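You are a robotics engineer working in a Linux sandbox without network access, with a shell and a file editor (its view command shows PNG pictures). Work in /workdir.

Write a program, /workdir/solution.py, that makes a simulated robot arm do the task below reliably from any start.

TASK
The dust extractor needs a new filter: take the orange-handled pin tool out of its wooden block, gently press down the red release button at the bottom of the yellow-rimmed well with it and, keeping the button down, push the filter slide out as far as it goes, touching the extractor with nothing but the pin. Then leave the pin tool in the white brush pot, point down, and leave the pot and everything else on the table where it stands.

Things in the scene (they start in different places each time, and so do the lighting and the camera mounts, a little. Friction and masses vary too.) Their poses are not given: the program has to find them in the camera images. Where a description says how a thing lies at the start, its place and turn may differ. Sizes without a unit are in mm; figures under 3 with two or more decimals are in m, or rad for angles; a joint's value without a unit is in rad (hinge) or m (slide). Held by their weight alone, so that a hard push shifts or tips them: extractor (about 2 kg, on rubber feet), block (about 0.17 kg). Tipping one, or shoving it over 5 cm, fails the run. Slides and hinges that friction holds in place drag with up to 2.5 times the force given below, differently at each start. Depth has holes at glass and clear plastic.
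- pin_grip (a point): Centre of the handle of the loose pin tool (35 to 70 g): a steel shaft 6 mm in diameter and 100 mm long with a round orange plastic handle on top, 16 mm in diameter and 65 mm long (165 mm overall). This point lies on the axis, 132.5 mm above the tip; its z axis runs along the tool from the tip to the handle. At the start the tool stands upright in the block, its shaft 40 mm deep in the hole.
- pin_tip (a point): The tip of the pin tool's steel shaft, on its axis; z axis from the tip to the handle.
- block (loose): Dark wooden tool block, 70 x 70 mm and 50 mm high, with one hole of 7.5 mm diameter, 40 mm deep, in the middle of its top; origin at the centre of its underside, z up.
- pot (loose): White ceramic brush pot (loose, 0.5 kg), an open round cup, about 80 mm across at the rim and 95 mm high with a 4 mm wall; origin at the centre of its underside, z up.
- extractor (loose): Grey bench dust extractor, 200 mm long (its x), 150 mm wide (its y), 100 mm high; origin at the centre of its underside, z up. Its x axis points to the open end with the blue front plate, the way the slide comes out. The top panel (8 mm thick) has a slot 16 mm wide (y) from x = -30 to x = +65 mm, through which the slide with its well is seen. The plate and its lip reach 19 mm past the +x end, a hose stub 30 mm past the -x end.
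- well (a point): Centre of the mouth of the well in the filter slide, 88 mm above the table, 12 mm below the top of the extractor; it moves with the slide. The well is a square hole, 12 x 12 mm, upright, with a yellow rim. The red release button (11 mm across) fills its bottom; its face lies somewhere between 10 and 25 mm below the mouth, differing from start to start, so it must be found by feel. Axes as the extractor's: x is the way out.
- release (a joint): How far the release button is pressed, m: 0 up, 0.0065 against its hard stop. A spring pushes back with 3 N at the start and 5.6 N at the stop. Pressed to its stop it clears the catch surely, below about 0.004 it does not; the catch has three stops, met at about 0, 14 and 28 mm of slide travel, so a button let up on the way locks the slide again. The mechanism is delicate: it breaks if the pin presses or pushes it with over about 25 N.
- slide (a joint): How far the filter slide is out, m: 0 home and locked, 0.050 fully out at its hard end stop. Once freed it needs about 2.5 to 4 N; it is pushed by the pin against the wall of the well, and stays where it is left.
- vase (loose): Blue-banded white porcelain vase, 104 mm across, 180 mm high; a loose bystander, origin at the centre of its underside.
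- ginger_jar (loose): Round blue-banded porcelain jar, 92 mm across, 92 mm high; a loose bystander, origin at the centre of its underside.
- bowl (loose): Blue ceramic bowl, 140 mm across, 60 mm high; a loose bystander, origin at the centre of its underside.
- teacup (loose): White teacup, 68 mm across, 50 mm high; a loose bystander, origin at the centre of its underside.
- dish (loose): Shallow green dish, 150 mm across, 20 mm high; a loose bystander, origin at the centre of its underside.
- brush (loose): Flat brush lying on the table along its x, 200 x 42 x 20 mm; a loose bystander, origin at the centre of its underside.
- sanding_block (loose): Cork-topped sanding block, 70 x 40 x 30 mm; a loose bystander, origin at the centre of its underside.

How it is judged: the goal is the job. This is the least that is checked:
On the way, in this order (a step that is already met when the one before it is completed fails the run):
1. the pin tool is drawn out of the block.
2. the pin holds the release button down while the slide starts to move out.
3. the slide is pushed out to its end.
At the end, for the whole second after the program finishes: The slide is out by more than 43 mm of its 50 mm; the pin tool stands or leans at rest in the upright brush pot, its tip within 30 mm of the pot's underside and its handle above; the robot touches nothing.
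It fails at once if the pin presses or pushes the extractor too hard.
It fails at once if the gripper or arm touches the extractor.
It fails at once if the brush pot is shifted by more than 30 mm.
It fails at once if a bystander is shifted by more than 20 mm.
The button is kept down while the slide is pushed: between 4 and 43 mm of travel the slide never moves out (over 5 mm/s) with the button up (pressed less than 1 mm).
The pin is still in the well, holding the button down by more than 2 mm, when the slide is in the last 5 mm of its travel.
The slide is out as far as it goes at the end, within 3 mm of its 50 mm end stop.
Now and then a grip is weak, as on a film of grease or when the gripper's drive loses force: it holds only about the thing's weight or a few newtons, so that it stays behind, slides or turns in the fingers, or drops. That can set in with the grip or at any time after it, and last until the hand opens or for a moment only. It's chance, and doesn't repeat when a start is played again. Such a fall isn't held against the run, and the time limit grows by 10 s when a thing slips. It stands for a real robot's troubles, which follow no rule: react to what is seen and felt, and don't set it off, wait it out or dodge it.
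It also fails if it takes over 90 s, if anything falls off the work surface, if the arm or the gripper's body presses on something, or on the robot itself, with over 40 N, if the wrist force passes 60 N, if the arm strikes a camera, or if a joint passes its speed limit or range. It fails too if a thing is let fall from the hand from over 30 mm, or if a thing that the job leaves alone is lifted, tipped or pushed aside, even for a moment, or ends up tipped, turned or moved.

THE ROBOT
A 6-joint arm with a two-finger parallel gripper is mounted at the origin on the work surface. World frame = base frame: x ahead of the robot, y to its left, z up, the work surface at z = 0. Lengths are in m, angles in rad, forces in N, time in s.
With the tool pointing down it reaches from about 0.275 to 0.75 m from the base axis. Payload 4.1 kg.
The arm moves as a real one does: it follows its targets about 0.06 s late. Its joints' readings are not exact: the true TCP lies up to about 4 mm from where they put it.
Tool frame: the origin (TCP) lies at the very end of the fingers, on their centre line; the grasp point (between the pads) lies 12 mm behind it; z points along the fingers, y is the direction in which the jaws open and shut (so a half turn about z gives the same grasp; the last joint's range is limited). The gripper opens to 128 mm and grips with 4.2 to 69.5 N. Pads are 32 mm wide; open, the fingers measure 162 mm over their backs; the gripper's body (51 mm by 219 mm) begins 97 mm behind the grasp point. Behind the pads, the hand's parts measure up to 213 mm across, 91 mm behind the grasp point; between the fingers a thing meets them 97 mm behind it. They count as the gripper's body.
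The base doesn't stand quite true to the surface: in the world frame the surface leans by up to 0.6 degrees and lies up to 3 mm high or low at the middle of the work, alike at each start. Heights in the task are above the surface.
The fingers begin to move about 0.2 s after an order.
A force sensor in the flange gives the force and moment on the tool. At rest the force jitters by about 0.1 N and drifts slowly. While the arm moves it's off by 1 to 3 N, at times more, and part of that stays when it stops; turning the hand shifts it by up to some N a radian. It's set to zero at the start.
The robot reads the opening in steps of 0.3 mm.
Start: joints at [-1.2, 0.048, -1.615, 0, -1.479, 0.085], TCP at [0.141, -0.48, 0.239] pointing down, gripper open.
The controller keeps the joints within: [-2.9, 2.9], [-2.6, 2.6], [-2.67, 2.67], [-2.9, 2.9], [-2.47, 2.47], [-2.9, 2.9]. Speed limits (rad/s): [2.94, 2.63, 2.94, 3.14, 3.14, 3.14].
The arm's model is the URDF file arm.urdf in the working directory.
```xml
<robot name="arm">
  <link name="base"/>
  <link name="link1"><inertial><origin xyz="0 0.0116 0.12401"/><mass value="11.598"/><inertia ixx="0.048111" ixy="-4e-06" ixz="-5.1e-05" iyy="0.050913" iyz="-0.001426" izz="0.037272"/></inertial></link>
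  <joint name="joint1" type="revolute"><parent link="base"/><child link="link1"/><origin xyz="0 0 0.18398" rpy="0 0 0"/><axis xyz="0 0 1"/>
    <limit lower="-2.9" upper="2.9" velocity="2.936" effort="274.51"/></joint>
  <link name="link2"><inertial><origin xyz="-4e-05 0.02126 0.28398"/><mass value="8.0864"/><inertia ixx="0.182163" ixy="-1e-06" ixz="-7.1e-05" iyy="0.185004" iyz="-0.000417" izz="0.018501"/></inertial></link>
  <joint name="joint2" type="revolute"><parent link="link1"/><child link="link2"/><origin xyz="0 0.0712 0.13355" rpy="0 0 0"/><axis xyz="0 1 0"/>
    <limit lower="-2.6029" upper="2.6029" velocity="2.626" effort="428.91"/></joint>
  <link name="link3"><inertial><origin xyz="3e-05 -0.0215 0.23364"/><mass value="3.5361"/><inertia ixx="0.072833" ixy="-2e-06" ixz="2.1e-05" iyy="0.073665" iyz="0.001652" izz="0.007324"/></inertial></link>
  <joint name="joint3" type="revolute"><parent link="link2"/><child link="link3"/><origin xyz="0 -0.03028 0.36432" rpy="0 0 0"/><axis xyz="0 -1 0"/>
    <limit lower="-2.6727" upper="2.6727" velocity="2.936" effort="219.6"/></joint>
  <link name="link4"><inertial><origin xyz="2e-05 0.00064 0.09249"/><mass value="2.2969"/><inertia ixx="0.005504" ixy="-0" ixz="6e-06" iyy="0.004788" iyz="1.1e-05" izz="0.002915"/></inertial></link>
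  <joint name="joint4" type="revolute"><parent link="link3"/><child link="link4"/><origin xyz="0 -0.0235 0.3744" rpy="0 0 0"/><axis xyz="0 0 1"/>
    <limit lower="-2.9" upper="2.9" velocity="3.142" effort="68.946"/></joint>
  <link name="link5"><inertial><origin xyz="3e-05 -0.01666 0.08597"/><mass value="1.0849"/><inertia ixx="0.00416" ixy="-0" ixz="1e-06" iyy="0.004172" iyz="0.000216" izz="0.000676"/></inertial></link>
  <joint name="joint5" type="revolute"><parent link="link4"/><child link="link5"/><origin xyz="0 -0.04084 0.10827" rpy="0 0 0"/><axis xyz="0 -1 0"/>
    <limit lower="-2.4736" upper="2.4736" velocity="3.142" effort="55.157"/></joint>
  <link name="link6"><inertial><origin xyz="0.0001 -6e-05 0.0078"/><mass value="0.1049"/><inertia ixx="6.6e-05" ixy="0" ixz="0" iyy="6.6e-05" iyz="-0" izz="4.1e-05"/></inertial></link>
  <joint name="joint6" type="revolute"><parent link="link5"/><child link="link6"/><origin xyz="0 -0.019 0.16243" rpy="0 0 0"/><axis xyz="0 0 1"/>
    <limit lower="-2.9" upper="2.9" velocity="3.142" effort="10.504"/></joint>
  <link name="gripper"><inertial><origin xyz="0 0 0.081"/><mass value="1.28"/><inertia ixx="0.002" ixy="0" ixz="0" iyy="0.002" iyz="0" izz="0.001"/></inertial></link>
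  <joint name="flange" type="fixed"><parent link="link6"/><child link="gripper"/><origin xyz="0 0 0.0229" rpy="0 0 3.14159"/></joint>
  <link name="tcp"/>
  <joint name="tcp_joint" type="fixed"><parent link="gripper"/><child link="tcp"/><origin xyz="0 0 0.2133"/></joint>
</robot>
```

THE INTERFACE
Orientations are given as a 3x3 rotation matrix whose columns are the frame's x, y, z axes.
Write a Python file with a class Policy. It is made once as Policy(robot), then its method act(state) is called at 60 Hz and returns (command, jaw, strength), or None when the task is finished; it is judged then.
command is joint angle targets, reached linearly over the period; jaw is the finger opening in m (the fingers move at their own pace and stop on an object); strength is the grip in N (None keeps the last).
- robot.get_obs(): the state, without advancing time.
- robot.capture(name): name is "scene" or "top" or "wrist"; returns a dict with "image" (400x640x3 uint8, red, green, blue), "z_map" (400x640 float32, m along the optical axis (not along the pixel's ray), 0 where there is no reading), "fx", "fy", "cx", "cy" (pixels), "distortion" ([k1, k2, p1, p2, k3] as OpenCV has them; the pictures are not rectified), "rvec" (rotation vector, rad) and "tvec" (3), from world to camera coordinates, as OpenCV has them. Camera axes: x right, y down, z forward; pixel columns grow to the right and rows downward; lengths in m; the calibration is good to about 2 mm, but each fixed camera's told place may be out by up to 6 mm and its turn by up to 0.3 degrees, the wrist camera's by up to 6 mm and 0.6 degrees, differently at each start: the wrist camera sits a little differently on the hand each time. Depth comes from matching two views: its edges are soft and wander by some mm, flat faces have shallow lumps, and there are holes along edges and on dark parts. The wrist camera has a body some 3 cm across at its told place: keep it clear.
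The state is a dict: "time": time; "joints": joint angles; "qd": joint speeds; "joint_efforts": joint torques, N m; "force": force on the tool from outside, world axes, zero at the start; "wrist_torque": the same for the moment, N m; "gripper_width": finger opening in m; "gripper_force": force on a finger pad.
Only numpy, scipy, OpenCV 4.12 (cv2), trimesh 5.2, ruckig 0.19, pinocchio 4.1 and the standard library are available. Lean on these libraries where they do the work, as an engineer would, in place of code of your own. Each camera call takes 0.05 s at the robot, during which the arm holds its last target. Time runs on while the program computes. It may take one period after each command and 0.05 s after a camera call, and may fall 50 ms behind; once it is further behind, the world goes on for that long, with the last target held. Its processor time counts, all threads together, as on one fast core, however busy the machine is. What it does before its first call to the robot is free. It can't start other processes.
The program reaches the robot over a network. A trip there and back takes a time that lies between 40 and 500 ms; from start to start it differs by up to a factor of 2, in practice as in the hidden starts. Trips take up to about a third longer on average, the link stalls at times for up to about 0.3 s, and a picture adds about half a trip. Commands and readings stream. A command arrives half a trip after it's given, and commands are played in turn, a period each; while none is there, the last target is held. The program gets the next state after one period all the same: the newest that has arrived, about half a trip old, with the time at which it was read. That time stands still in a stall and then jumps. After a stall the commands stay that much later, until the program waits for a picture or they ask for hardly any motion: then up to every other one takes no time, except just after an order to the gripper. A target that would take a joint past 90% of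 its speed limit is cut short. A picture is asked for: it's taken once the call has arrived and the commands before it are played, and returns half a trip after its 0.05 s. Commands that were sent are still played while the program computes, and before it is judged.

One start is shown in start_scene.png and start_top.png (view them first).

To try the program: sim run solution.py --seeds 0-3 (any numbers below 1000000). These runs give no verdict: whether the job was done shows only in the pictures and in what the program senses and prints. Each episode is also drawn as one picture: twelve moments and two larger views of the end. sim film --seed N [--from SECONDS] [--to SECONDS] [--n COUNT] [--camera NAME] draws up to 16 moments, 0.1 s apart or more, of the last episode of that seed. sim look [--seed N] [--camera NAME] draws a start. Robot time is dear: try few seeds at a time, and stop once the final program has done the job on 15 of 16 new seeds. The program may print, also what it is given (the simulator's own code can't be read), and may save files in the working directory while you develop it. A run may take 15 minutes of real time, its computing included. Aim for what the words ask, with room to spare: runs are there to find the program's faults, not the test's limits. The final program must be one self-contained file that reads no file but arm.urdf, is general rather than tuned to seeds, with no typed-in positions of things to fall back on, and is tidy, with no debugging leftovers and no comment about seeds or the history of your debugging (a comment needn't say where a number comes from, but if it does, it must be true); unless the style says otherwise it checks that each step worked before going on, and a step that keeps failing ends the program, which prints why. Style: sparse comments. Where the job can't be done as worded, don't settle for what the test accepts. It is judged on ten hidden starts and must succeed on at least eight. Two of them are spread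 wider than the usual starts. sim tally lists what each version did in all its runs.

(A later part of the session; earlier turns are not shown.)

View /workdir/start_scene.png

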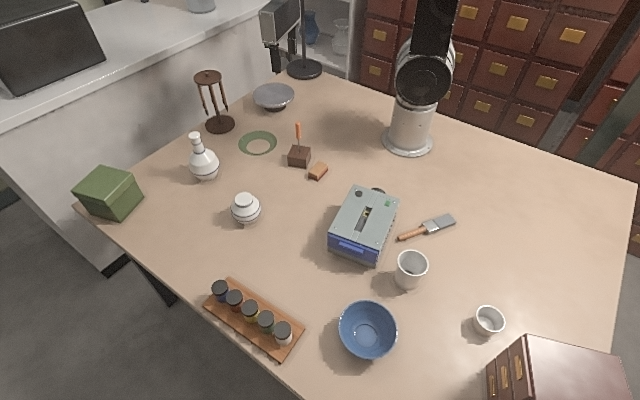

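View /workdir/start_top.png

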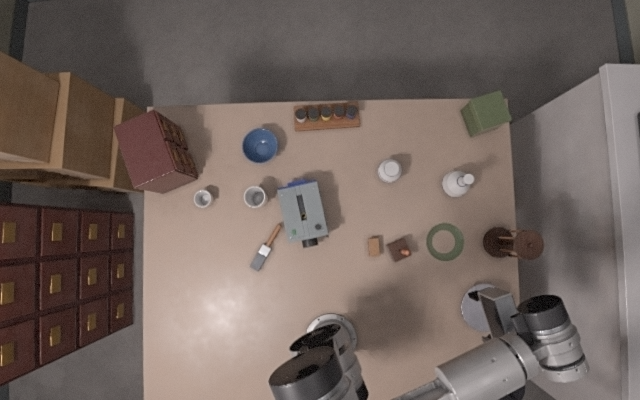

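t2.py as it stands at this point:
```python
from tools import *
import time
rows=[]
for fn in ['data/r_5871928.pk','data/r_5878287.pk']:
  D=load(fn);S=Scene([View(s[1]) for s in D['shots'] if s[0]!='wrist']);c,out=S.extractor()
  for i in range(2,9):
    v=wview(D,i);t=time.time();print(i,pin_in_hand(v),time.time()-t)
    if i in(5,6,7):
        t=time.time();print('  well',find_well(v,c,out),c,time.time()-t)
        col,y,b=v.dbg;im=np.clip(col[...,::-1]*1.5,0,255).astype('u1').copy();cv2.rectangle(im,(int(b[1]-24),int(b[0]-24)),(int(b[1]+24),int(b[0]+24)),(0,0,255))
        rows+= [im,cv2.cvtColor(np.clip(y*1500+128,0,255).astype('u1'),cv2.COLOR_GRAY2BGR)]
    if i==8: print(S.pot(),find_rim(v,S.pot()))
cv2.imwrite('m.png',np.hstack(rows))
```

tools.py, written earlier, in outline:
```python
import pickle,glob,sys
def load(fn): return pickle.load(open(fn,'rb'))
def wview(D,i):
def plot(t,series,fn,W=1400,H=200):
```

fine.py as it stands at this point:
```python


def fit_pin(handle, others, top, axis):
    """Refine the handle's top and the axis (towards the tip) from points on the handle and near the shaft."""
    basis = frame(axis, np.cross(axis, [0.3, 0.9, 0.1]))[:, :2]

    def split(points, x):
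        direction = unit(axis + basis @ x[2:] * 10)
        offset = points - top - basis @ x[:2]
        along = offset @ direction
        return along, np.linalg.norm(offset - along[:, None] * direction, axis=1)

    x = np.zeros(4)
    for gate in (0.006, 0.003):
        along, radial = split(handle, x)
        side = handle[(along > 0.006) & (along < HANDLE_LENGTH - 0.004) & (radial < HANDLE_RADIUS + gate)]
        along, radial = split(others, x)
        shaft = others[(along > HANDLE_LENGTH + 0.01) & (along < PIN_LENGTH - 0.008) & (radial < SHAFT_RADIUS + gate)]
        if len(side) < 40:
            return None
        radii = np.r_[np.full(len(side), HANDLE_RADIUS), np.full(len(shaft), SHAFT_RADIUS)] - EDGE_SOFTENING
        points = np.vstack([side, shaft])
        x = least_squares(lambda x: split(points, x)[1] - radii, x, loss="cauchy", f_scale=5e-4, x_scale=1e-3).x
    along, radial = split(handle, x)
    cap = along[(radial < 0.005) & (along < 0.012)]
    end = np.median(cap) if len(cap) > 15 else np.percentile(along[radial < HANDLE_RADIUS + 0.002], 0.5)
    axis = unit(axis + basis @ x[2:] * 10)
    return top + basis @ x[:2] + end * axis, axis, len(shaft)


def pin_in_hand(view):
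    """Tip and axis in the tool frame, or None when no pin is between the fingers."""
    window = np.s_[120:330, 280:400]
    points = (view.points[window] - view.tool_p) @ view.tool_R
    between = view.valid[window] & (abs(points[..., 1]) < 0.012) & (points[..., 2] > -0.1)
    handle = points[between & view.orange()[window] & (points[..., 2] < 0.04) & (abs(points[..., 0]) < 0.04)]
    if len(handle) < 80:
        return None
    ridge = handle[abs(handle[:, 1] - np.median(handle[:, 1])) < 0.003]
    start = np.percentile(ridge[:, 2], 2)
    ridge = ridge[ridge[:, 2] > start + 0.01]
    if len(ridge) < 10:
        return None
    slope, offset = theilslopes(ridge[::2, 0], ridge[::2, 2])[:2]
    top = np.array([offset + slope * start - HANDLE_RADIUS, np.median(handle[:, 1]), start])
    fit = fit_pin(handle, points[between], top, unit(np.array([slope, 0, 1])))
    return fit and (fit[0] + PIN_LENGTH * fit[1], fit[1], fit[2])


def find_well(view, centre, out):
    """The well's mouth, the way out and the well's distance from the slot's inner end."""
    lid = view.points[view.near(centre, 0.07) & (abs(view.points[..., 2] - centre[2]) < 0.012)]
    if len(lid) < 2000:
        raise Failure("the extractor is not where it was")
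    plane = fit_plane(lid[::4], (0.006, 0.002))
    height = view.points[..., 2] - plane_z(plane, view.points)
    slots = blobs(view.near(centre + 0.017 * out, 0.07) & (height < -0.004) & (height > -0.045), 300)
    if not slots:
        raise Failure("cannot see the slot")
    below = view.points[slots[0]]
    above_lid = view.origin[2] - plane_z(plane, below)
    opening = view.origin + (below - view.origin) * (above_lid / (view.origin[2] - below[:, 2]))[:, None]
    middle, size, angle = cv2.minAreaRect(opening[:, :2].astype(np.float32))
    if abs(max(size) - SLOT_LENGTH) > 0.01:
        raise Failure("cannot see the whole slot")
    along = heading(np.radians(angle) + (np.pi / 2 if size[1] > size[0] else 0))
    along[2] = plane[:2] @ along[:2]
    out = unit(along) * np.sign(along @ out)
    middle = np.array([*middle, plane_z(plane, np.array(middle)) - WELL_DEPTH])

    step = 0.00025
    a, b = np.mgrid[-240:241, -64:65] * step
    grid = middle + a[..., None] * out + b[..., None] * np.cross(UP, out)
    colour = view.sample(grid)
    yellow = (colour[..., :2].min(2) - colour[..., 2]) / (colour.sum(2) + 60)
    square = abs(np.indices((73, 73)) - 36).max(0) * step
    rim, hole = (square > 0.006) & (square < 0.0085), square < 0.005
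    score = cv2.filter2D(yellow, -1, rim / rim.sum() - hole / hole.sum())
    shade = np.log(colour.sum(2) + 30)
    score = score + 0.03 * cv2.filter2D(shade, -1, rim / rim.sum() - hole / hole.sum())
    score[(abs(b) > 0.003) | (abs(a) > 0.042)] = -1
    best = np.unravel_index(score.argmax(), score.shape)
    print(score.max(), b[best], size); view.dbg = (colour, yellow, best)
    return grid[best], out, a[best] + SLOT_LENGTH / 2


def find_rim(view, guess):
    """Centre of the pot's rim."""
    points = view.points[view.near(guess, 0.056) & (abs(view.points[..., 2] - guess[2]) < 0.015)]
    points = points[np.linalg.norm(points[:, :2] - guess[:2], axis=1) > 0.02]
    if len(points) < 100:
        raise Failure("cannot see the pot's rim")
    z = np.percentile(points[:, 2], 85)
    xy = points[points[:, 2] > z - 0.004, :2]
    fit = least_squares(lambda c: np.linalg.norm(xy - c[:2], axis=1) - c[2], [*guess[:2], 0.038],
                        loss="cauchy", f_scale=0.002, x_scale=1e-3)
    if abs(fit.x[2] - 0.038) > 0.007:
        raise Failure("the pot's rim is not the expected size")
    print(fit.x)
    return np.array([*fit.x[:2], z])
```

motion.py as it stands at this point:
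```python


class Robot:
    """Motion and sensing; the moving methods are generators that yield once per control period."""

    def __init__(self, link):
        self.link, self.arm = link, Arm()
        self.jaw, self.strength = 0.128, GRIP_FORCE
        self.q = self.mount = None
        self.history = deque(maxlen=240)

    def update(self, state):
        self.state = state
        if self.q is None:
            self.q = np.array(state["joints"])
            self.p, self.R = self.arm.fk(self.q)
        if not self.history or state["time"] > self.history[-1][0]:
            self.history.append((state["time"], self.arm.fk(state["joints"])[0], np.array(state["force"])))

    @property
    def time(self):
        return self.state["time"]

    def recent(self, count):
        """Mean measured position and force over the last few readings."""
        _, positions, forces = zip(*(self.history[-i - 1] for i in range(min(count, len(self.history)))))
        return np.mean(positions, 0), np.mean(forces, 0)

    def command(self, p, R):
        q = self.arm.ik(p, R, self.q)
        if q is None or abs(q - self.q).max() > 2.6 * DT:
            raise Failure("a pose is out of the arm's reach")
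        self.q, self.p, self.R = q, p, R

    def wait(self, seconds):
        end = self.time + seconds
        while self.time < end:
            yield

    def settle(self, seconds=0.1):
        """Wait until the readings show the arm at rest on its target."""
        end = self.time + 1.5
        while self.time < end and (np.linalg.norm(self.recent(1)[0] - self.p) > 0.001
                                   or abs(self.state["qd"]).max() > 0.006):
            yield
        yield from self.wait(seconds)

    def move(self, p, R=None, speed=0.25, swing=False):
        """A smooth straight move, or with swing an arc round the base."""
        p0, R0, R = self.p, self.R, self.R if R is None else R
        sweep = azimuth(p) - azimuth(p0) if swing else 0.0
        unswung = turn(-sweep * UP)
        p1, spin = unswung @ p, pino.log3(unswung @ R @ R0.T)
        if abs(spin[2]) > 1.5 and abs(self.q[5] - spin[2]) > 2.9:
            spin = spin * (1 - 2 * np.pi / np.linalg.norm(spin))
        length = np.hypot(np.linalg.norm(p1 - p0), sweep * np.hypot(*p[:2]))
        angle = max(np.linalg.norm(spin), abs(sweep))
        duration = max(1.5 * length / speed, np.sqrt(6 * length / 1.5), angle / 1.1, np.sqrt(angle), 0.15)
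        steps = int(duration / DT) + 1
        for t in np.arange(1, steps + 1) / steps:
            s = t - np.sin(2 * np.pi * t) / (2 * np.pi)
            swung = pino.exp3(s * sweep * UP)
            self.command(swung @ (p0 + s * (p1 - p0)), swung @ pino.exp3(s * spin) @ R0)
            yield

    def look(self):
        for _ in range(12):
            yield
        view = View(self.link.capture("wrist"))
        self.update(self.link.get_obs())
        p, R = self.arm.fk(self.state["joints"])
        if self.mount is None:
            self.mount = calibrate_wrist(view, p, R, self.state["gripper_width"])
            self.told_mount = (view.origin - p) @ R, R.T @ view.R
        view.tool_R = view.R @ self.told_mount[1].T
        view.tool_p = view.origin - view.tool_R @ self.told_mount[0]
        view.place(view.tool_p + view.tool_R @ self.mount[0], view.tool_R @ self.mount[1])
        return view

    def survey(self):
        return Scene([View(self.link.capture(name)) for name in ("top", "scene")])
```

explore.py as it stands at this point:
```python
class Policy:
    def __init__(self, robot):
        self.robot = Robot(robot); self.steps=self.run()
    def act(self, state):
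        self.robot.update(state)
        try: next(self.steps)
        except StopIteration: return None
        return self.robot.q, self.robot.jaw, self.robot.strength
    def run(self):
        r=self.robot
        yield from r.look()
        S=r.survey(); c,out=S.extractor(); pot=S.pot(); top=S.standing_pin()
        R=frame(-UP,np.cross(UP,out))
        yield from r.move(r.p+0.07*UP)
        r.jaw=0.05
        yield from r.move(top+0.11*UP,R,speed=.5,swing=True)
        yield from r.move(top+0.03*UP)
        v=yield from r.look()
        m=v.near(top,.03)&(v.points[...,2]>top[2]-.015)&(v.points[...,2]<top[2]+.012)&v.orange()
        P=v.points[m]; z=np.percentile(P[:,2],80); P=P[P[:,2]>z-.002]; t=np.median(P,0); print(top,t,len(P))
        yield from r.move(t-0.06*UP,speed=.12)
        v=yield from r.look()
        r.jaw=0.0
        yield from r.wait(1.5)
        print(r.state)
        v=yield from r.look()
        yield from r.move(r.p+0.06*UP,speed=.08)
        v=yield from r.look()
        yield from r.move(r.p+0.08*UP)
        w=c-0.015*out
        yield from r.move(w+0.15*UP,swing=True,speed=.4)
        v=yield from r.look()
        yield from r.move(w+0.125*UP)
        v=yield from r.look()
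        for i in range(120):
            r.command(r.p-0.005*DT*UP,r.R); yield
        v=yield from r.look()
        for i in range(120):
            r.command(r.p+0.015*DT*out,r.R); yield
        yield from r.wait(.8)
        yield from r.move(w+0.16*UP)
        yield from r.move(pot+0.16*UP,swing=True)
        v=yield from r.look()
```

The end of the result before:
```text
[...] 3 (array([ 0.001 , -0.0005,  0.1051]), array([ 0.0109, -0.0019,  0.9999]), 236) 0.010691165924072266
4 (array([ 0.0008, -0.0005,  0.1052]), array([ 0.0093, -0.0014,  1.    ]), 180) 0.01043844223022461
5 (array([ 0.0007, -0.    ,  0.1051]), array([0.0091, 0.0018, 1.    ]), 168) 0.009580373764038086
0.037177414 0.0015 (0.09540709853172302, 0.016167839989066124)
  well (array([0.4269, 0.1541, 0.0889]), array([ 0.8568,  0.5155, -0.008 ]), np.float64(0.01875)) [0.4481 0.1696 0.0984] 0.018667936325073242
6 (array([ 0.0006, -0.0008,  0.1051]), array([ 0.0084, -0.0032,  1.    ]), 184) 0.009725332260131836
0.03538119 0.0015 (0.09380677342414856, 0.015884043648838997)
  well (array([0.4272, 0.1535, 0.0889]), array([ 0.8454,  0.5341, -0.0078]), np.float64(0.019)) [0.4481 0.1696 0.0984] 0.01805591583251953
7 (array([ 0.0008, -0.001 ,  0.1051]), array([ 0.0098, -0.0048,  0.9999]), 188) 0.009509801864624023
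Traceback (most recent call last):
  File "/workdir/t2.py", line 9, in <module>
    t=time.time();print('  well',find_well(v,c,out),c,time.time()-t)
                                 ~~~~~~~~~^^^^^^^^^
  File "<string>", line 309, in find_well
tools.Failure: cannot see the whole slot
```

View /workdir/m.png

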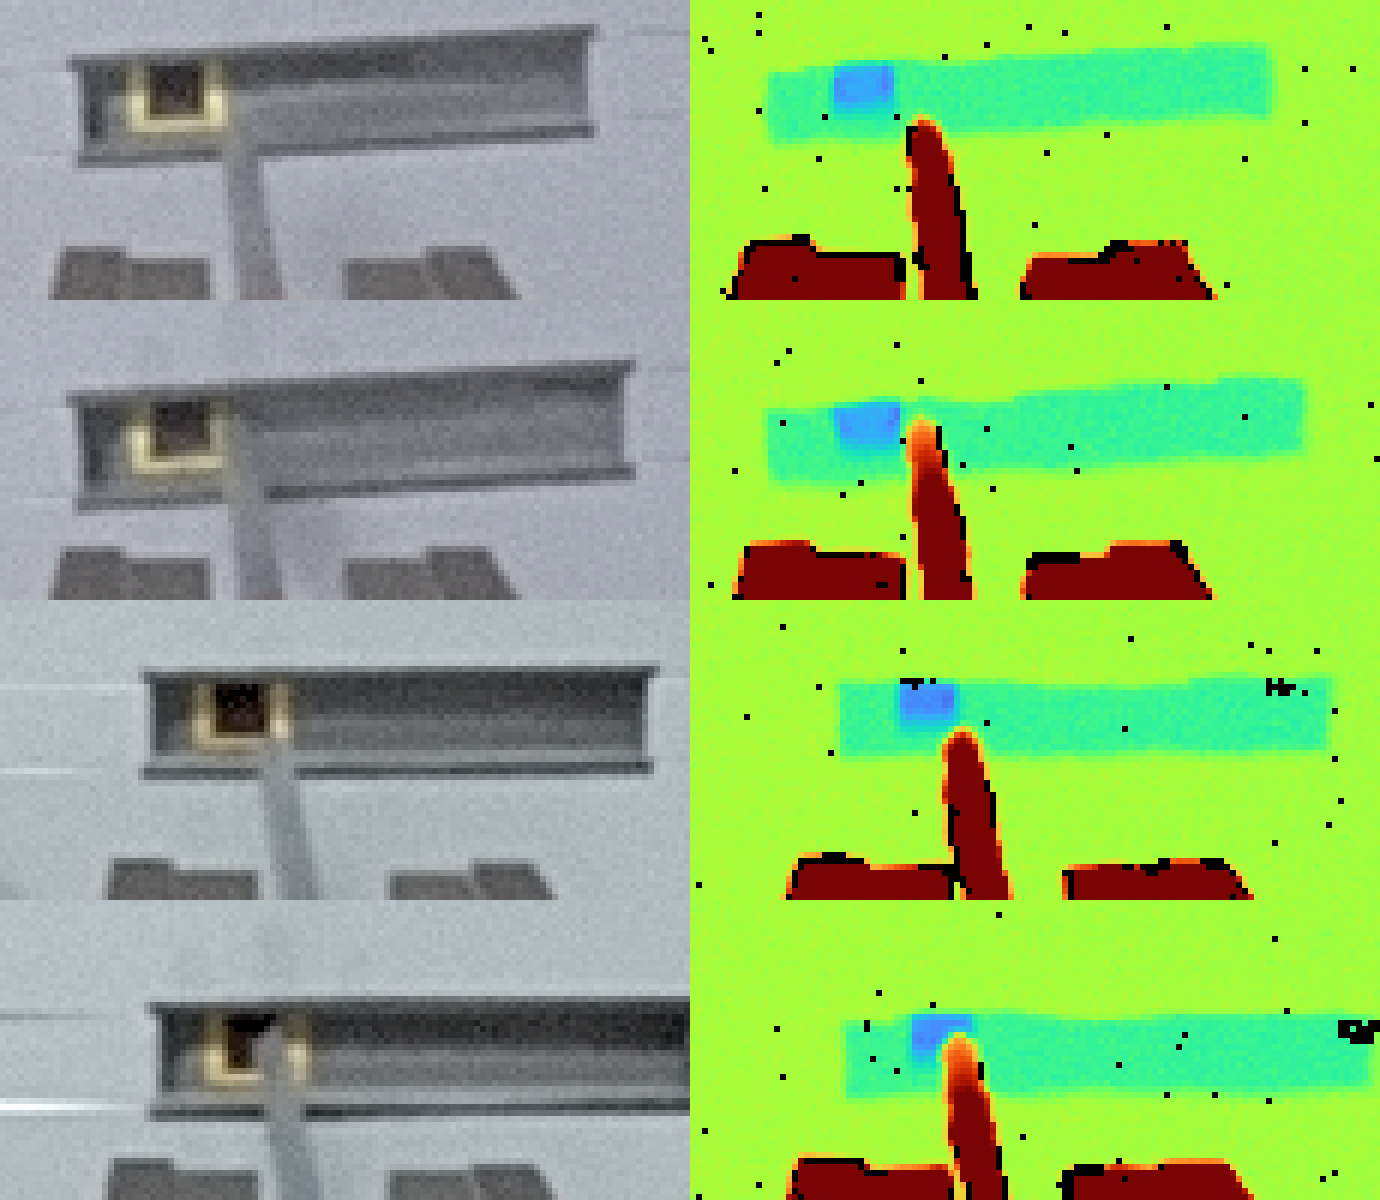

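```bash
cd /workdir; python - <<'E'
s=open('fine.py').read()
s=s.replace('''    middle, size, angle = cv2.minAreaRect(opening[:, :2].astype(np.float32))
''','''    middle, size, _ = cv2.minAreaRect(opening[:, :2].astype(np.float32))
''').replace('''    along = heading(np.radians(angle) + (np.pi / 2 if size[1] > size[0] else 0))
''','''    panel = cv2.morphologyEx((view.near(centre, 0.14) & (abs(height) < 0.003)).astype(np.uint8), cv2.MORPH_OPEN, np.ones((5, 5)))
    _, size, angle = cv2.minAreaRect(view.points[blobs(panel, 1)[0], :2])
    along = heading(np.radians(angle) + (np.pi / 2 if size[1] > size[0] else 0))
''')
open('fine.py','w').write(s)
E
sed -i 's/in(5,6,7)/in(5,6)/' t2.py; python t2.py
```

View /workdir/m.png

```text
2 (array([ 0.001 , -0.0005,  0.105 ]), array([0.01  , 0.001 , 0.9999]), 240) 0.012581586837768555
3 (array([ 0.001 , -0.0005,  0.1051]), array([ 0.0109, -0.0019,  0.9999]), 236) 0.011798381805419922
4 (array([ 0.0008, -0.0005,  0.1052]), array([ 0.0093, -0.0014,  1.    ]), 180) 0.011256933212280273
5 (array([ 0.0007, -0.    ,  0.1051]), array([0.0091, 0.0018, 1.    ]), 168) 0.010925531387329102
0.037168097 0.00175 (0.20101042091846466, 0.14962615072727203)
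  well (array([0.4269, 0.1541, 0.0889]), array([ 0.8527,  0.5223, -0.008 ]), np.float64(0.01875)) [0.4481 0.1696 0.0984] 0.024150848388671875
6 (array([ 0.0006, -0.0008,  0.1051]), array([ 0.0084, -0.0032,  1.    ]), 184) 0.010581731796264648
0.035439637 0.00125 (0.20136335492134094, 0.14975064992904663)
  well (array([0.4271, 0.1536, 0.0889]), array([ 0.8515,  0.5242, -0.0079]), np.float64(0.019)) [0.4481 0.1696 0.0984] 0.025746583938598633
7 (array([ 0.0008, -0.001 ,  0.1051]), array([ 0.0098, -0.0048,  0.9999]), 188) 0.01037144660949707
8 (array([ 0.001 , -0.0005,  0.1051]), array([ 0.0107, -0.0019,  0.9999]), 168) 0.011240959167480469
[0.3838 0.3923 0.0368]
[0.39   0.394  0.0956] [0.3838 0.3923 0.0962]
2 (array([-0.0003, -0.0023,  0.105 ]), array([ 0.01  , -0.0091,  0.9999]), 238) 0.01281118392944336
3 (array([-0.0005, -0.001 ,  0.1052]), array([ 0.0077, -0.0077,  0.9999]), 235) 0.011752605438232422
4 (array([-0.001,  0.   ,  0.107]), array([0.0028, 0.0007, 1.    ]), 180) 0.011120796203613281
5 (array([-0.0009, -0.0002,  0.107 ]), array([0.0036, 0.    , 1.    ]), 177) 0.010101079940795898
0.043599132 0.002 (0.14898863434791565, 0.2009757161140442)
  well (array([0.4786, 0.0908, 0.0886]), array([ 0.8903, -0.4554, -0.0076]), np.float64(0.01875)) [0.4963 0.0883 0.1005] 0.02335047721862793
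6 (array([-0.0011, -0.0004,  0.1071]), array([ 0.0014, -0.0022,  1.    ]), 176) 0.01185917854309082
0.043994863 0.00175 (0.14967820048332214, 0.20097200572490692)
  well (array([0.4789, 0.0905, 0.0886]), array([ 0.8878, -0.4602, -0.0074]), np.float64(0.02)) [0.4963 0.0883 0.1005] 0.023706674575805664
7 (array([-0.0011,  0.0002,  0.107 ]), array([0.0022, 0.0026, 1.    ]), 175) 0.011003255844116211
8 (array([-0.0008, -0.0005,  0.1071]), array([ 0.0041, -0.0025,  1.    ]), 168) 0.011082649230957031
[0.4779 0.4375 0.037 ]
[0.478  0.438  0.0982] [0.4779 0.4375 0.0962]
```

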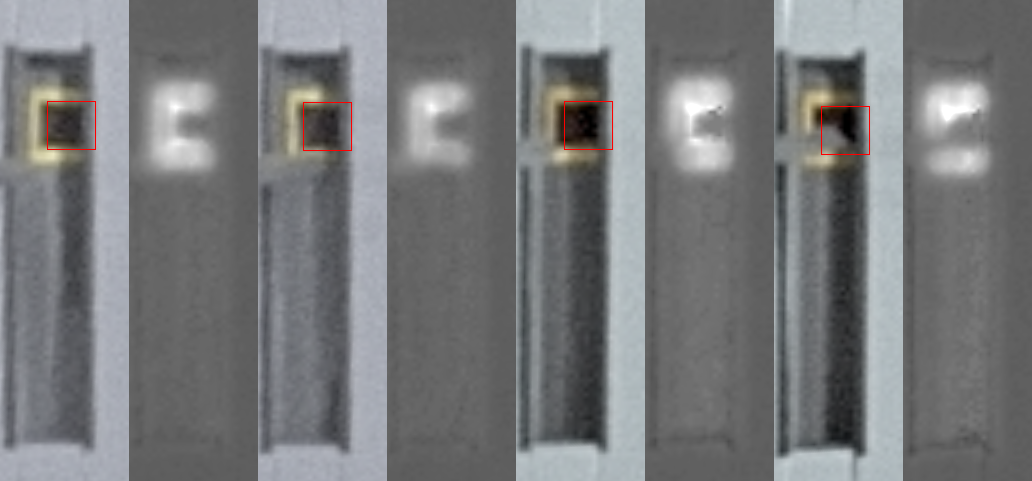

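```bash
cd /workdir; python - <<'E'
s=open('fine.py').read()
s=s.replace("(abs(b) > 0.003) | (abs(a) > 0.042)","(b != 0) | (abs(a) > 0.042)").replace("    print(score.max(), b[best], size); view.dbg = (colour, yellow, best)\n","").replace("    print(fit.x)\n","")
open('fine.py','w').write(s)
s=open('motion.py').read()
s=s.replace("np.sqrt(6 * length / 1.5), angle / 1.1, np.sqrt(angle), 0.15)","1.9 * length ** (1 / 3), angle / 1.1, np.sqrt(angle), 0.15)")
open('motion.py','w').write(s)
s=open('explore.py').read()
s=s[:s.index("        yield from r.move(t-0.06*UP")]+'''        yield from r.move(t-0.06*UP,speed=.12)
        yield from r.settle()
        r.jaw=0.0
        yield from r.wait(1.)
        yield from r.move(r.p+0.13*UP,speed=.15)
        w=c-0.011*out
        yield from r.move(w+0.135*UP-0.02*R[:,0],swing=True,speed=.4)
        v=yield from r.look()
        tip,ax,n=pin_in_hand(v); well,out,home=find_well(v,c,out); print(tip,ax,home)
        p=well-r.R@tip
        yield from r.move(p+0.02*UP)
        yield from r.move(p-0.005*UP,speed=.02)
        yield from r.settle(.3)
        def feel(d,dist,speed,lim,base):
            for i in range(int(dist/speed/DT)):
                r.command(r.p+d*speed*DT,r.R); yield
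                if (base-r.recent(4)[1])@d>lim: break
            print(round(r.time,2),((r.recent(4)[0]-p)@d*1e3).round(2),((r.p-p)@d*1e3).round(2))
        p0=r.p
        for d in (R[:,0],-R[:,0],out,-out):
            b=r.recent(15)[1]
            yield from feel(d,.006,.003,2,b)
            yield from r.move(p0); yield from r.settle(.3)
        b=r.recent(15)[1]
        yield from feel(-UP,.03,.003,8,b)
        yield from r.wait(1.5)
        yield from feel(out,.045,.012,13,b)
        yield from feel(out,.015,.003,12,b)
        yield from r.wait(1)
        yield from r.move(r.p-0.003*out)
        yield from r.move(r.p+0.06*UP,speed=.06)
        yield from r.move(w+0.135*UP-0.02*R[:,0])
        v=yield from r.look()
        print(pin_in_hand(v),find_well(v,c,out),well)
        yield from r.move(r.p+0.03*UP)
        yield from r.move(pot+0.14*UP,swing=True)
        v=yield from r.look()
        rim=find_rim(v,pot); p=rim-POT_HEIGHT*UP-r.R@tip
        yield from r.move(p+0.1*UP);yield from r.move(p+0.016*UP);yield from r.settle(.3)
        yield from feel(-UP,.02,.005,2,r.recent(15)[1])
        r.jaw=.07
        yield from r.wait(1.5)
        yield from r.move(r.p+0.1*UP)
        for i in range(4):
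            v=yield from r.look()
'''
open('explore.py','w').write(s)
E
cat base.py fine.py motion.py explore.py devtail.py > dev.py; sim run dev.py --seeds 3-4
```

```text
seed 3: ran (64.52 s, 0.29 s of it while the program computed)
  peaks (forces smoothed over 0.04 s; joint_speed as a share of its limit): {'wrist_N': 27.53, 'joint_speed': 0.7}
  printed:
    [ 0.47868907 -0.35820633  0.17664879] [ 0.47831678 -0.35421067  0.17274281] 216
    [-0.00035335 -0.00091896  0.10524983] [ 0.00454498 -0.00338786  0.99998393] 0.01875
    16.39 4.05 5.2
    19.38 4.77 6.0
    22.43 4.71 6.07
    25.73 4.57 5.93
    34.63 26.74 27.9
    39.88 40.24 45.38
    44.87 57.57 60.38
    (array([-0.00027585, -0.00110619,  0.1053414 ]), array([ 0.00482619, -0.00554656,  0.99997297]), 203) (array([ 0.48048068, -0.02066337,  0.08746771]), array([ 0.99418131,  0.106906  , -0.01321514]), np.float64(0.06925)) [ 0.43064913 -0.02607822  0.08815517]
    58.11 -5.15 -3.33
    data/r_6103818.pk
seed 4: ran (65.29 s, 0.24 s of it while the program computed)
  peaks (forces smoothed over 0.04 s; joint_speed as a share of its limit): {'wrist_N': 25.27, 'joint_speed': 0.47}
  printed:
    [ 0.62364542 -0.22808734  0.17167289] [ 0.6282905  -0.22657178  0.17252654] 215
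    [-0.00119569 -0.00167823  0.10548295] [ 0.00229712 -0.01187672  0.99992683] 0.01925
    16.09 4.2 5.45
    19.13 4.85 6.0
    22.13 4.0 5.22
    25.38 4.53 5.93
    35.8 31.26 32.35
    41.23 39.91 45.47
    46.23 57.28 60.47
    (array([-0.00127329, -0.00158151,  0.10544249]), array([ 0.00105879, -0.0111461 ,  0.99993732]), 180) (array([0.62462253, 0.06289625, 0.08708813]), array([ 0.8803977 , -0.47402451, -0.01416502]), np.float64(0.0685)) [0.58087273 0.08650802 0.08783333]
    58.94 -4.98 -2.75
    data/r_6099884.pk
seed 3 drawn, picture: /workdir/pics/film_8_3.png
seed 4 drawn, picture: /workdir/pics/film_8_4.png
2 run
```

```bash
cd /workdir; python -c "
from tools import *
D=load('data/r_6103818.pk');trace(D,13,50,'m.png');trace(D,54,64,'m2.png')"
```

View /workdir/m.png

View /workdir/m2.png

View /workdir/pics/film_8_3.png

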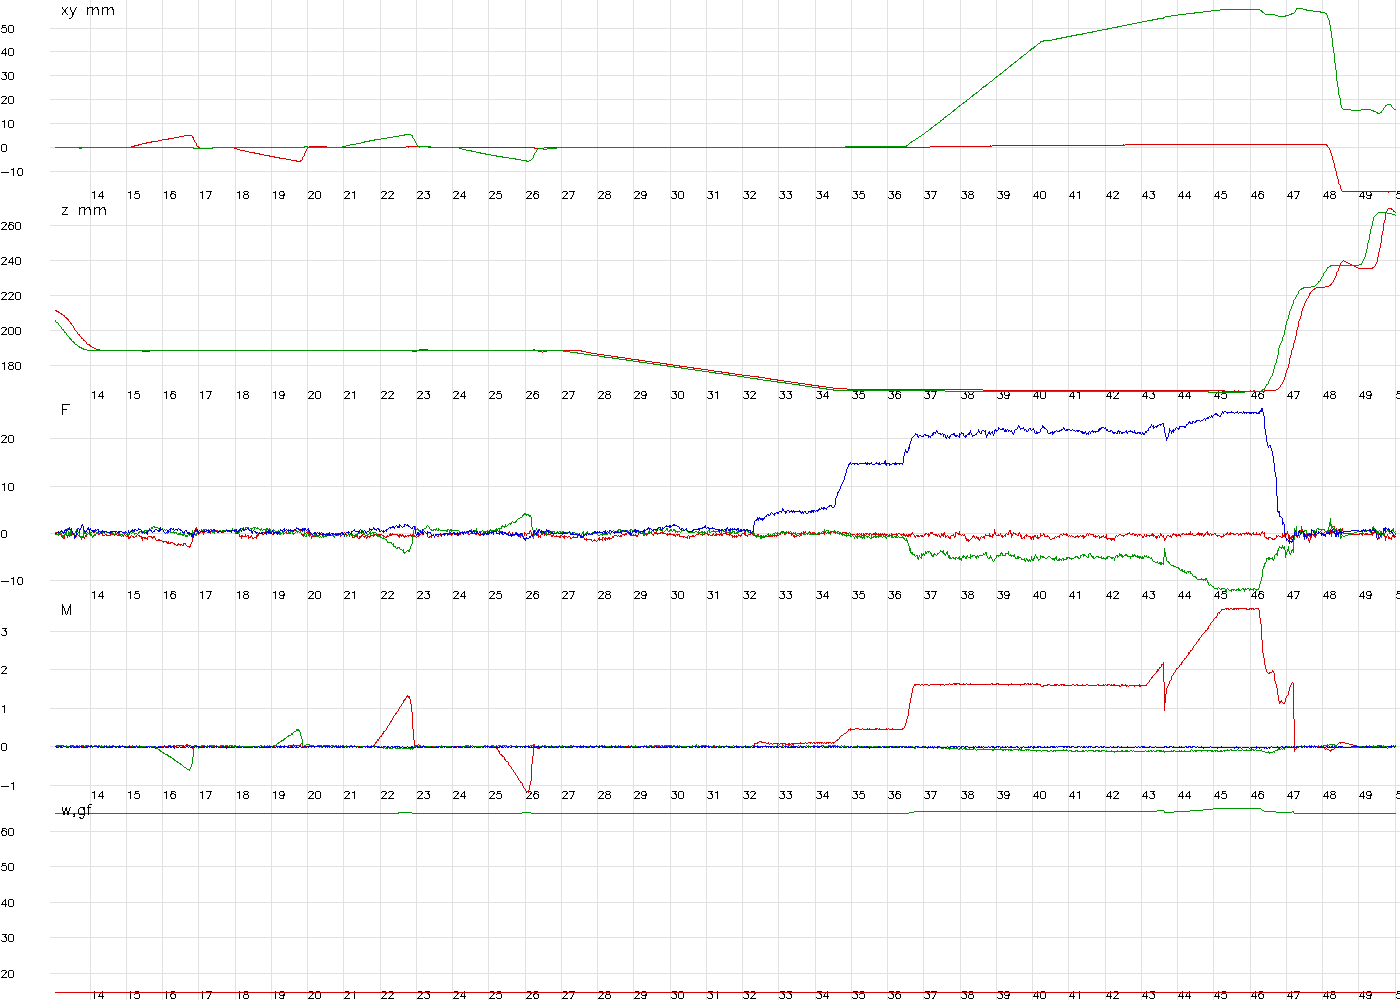

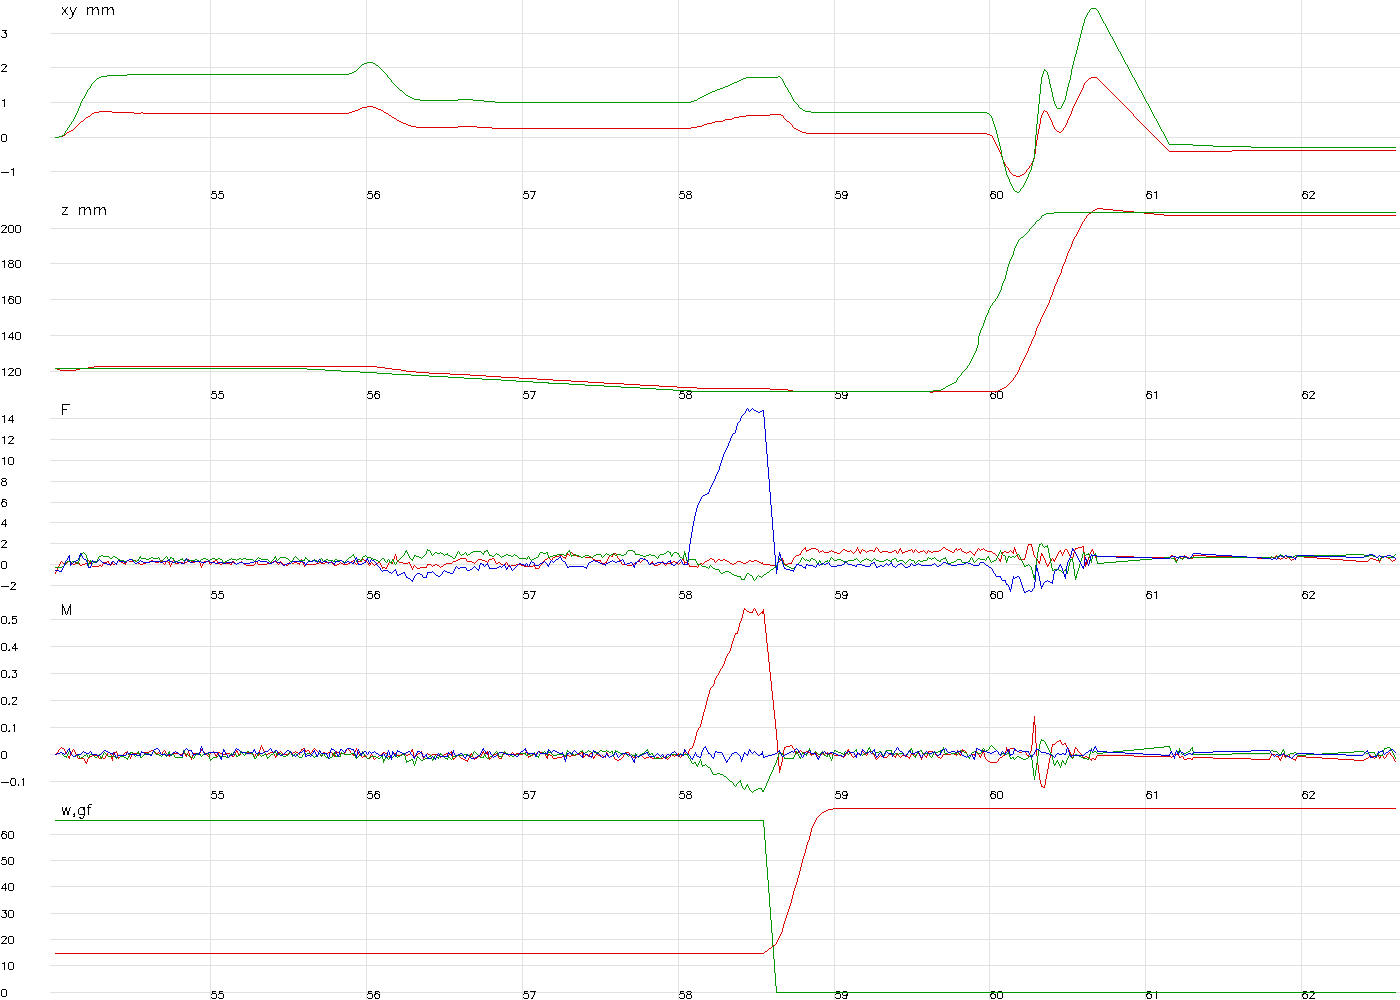

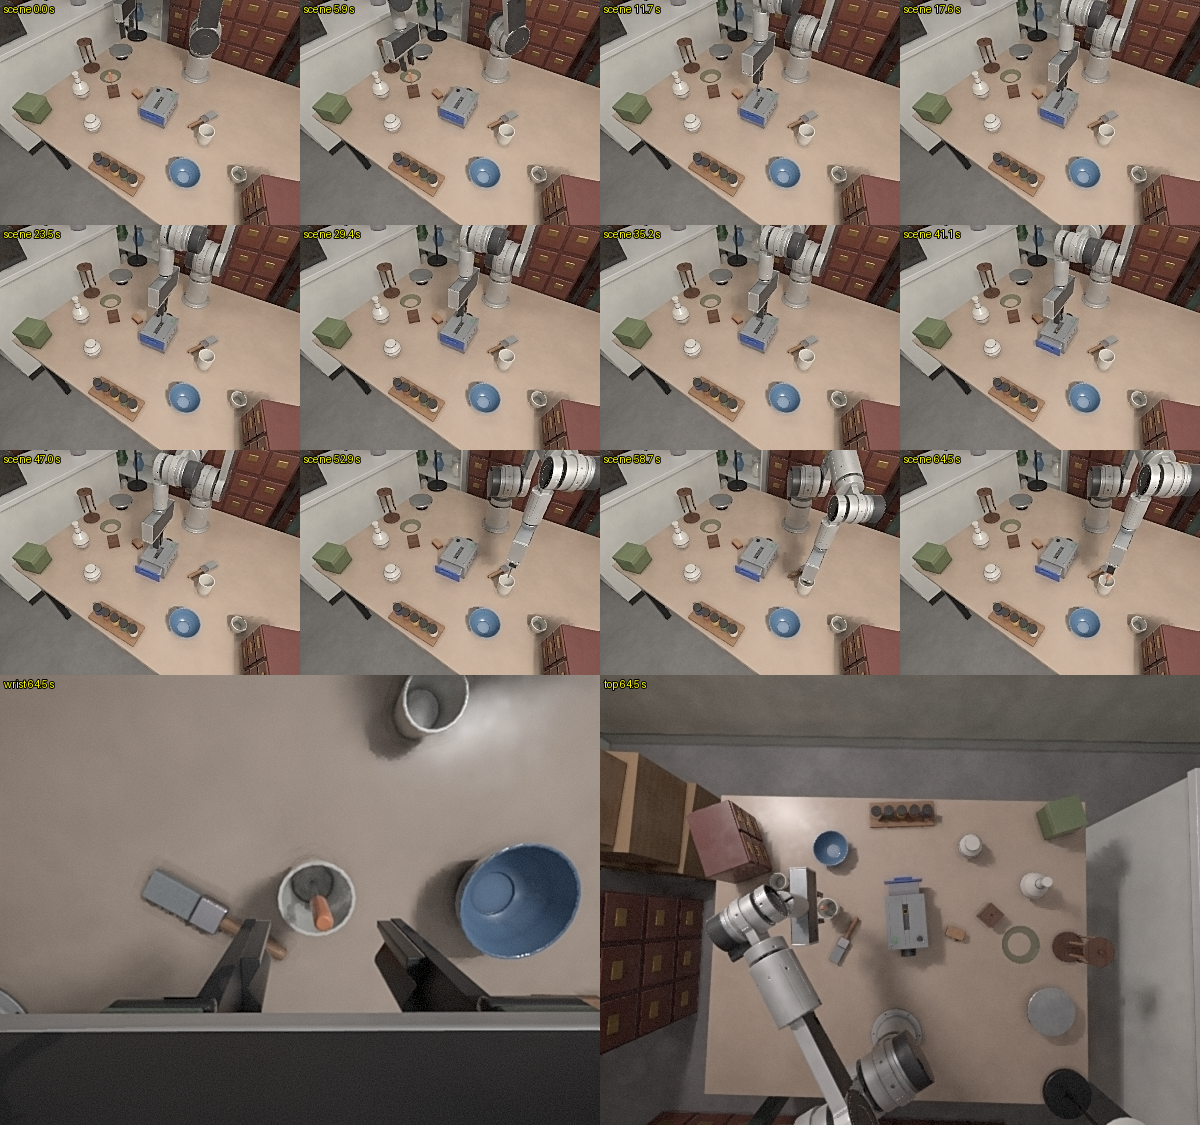

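```bash
cd /workdir; cat > t3.py <<'E'
from tools import *
ims=[]
for fn,a,b in (('data/r_6103818.pk',31,46.5),('data/r_6099884.pk',32,48)):
    D=load(fn);L=[l for l in D['log'] if a<l[0]['time']<b];t=np.array([l[0]['time'] for l in L])
    P=np.array([arm.fk(l[0]['joints'])[0] for l in L]);C=np.array([l[1] for l in L]);R=arm.fk(L[0][0]['joints'])[1]*[1,1,-1]
    F=np.array([l[0]['force'] for l in L]);F=(F-F[:20].mean(0))@R
    z0=C[len(C)//2,2]
    tilt=np.array([(arm.fk(l[0]['joints'])[1][:,2])@R for l in L])[:,:2]*105
    plot(t,[('z meas,cmd',np.minimum(np.c_[P[:,2],C[:,2]]-z0,.003)*1e3),('F',F),('tilt*105',tilt)],'m.png');ims.append(cv2.imread('m.png'))
    v=wview(D,3);S=Scene([View(s[1]) for s in D['shots'] if s[0]!='wrist']);print(S.table)
    v=wview(D,4);rim=find_rim(v,S.pot());P=v.points[v.near(rim,.05)];r=np.hypot(*(P[:,:2]-rim[:2]).T);h=P[:,2]-rim[2]+.095
    print([(round(z,3),np.percentile(r[abs(h-z)<.002],[50,90]).round(4).tolist()) for z in (.005,.012,.02,.04,.06,.08,.092)])
cv2.imwrite('m.png',np.vstack(ims))
E
python t3.py
```

View /workdir/m.png

```text
[-0.0051  0.0017  0.0047]
[(0.005, [0.0192, 0.0268]), (0.012, [0.0292, 0.033]), (0.02, [0.03, 0.0309]), (0.04, [0.0314, 0.0324]), (0.06, [0.0333, 0.034]), (0.08, [0.0352, 0.0378]), (0.092, [0.0365, 0.0385])]
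[-0.0081  0.0047  0.0028]
[(0.005, [0.0189, 0.0267]), (0.012, [0.0289, 0.0355]), (0.02, [0.0302, 0.0312]), (0.04, [0.0317, 0.0329]), (0.06, [0.0332, 0.0338]), (0.08, [0.0348, 0.0386]), (0.092, [0.0362, 0.038])]
```

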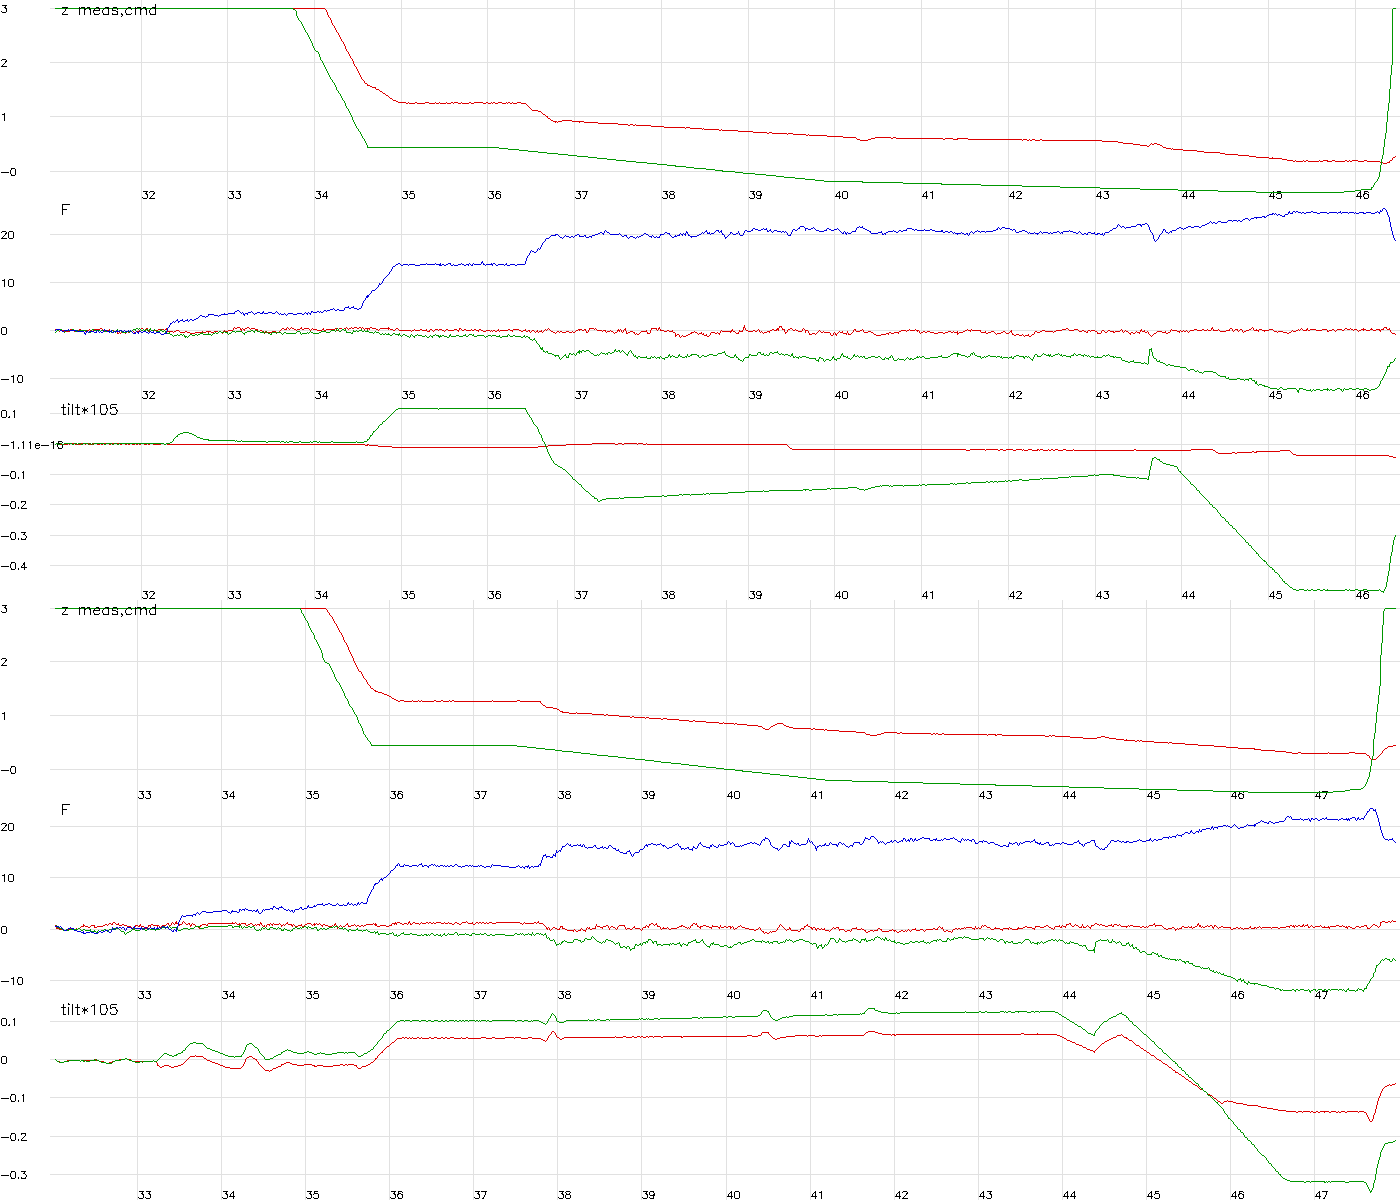

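```bash
cd /workdir; cat > t3.py <<'E'
from tools import *
rows=[]
for fn,ii in (('data/r_6103818.pk',(1,2,5)),('data/r_6099884.pk',(1,2,5)),('data/r_5871928.pk',(1,4,5)),('data/r_5878287.pk',(1,4,5))):
    D=load(fn);row=[]
    for i in ii:
        v=wview(D,i);r,g,b=cv2.split(v.rgb);x=np.log((r+1)/(g+1))
        im=cv2.applyColorMap(np.clip((x-.1)/.5*255,0,255).astype('u1'),cv2.COLORMAP_TURBO);row.append(im[:320,90:550])
    rows.append(np.hstack(row))
cv2.imwrite('m.png',np.vstack(rows))
E
python t3.py
```

View /workdir/m.png

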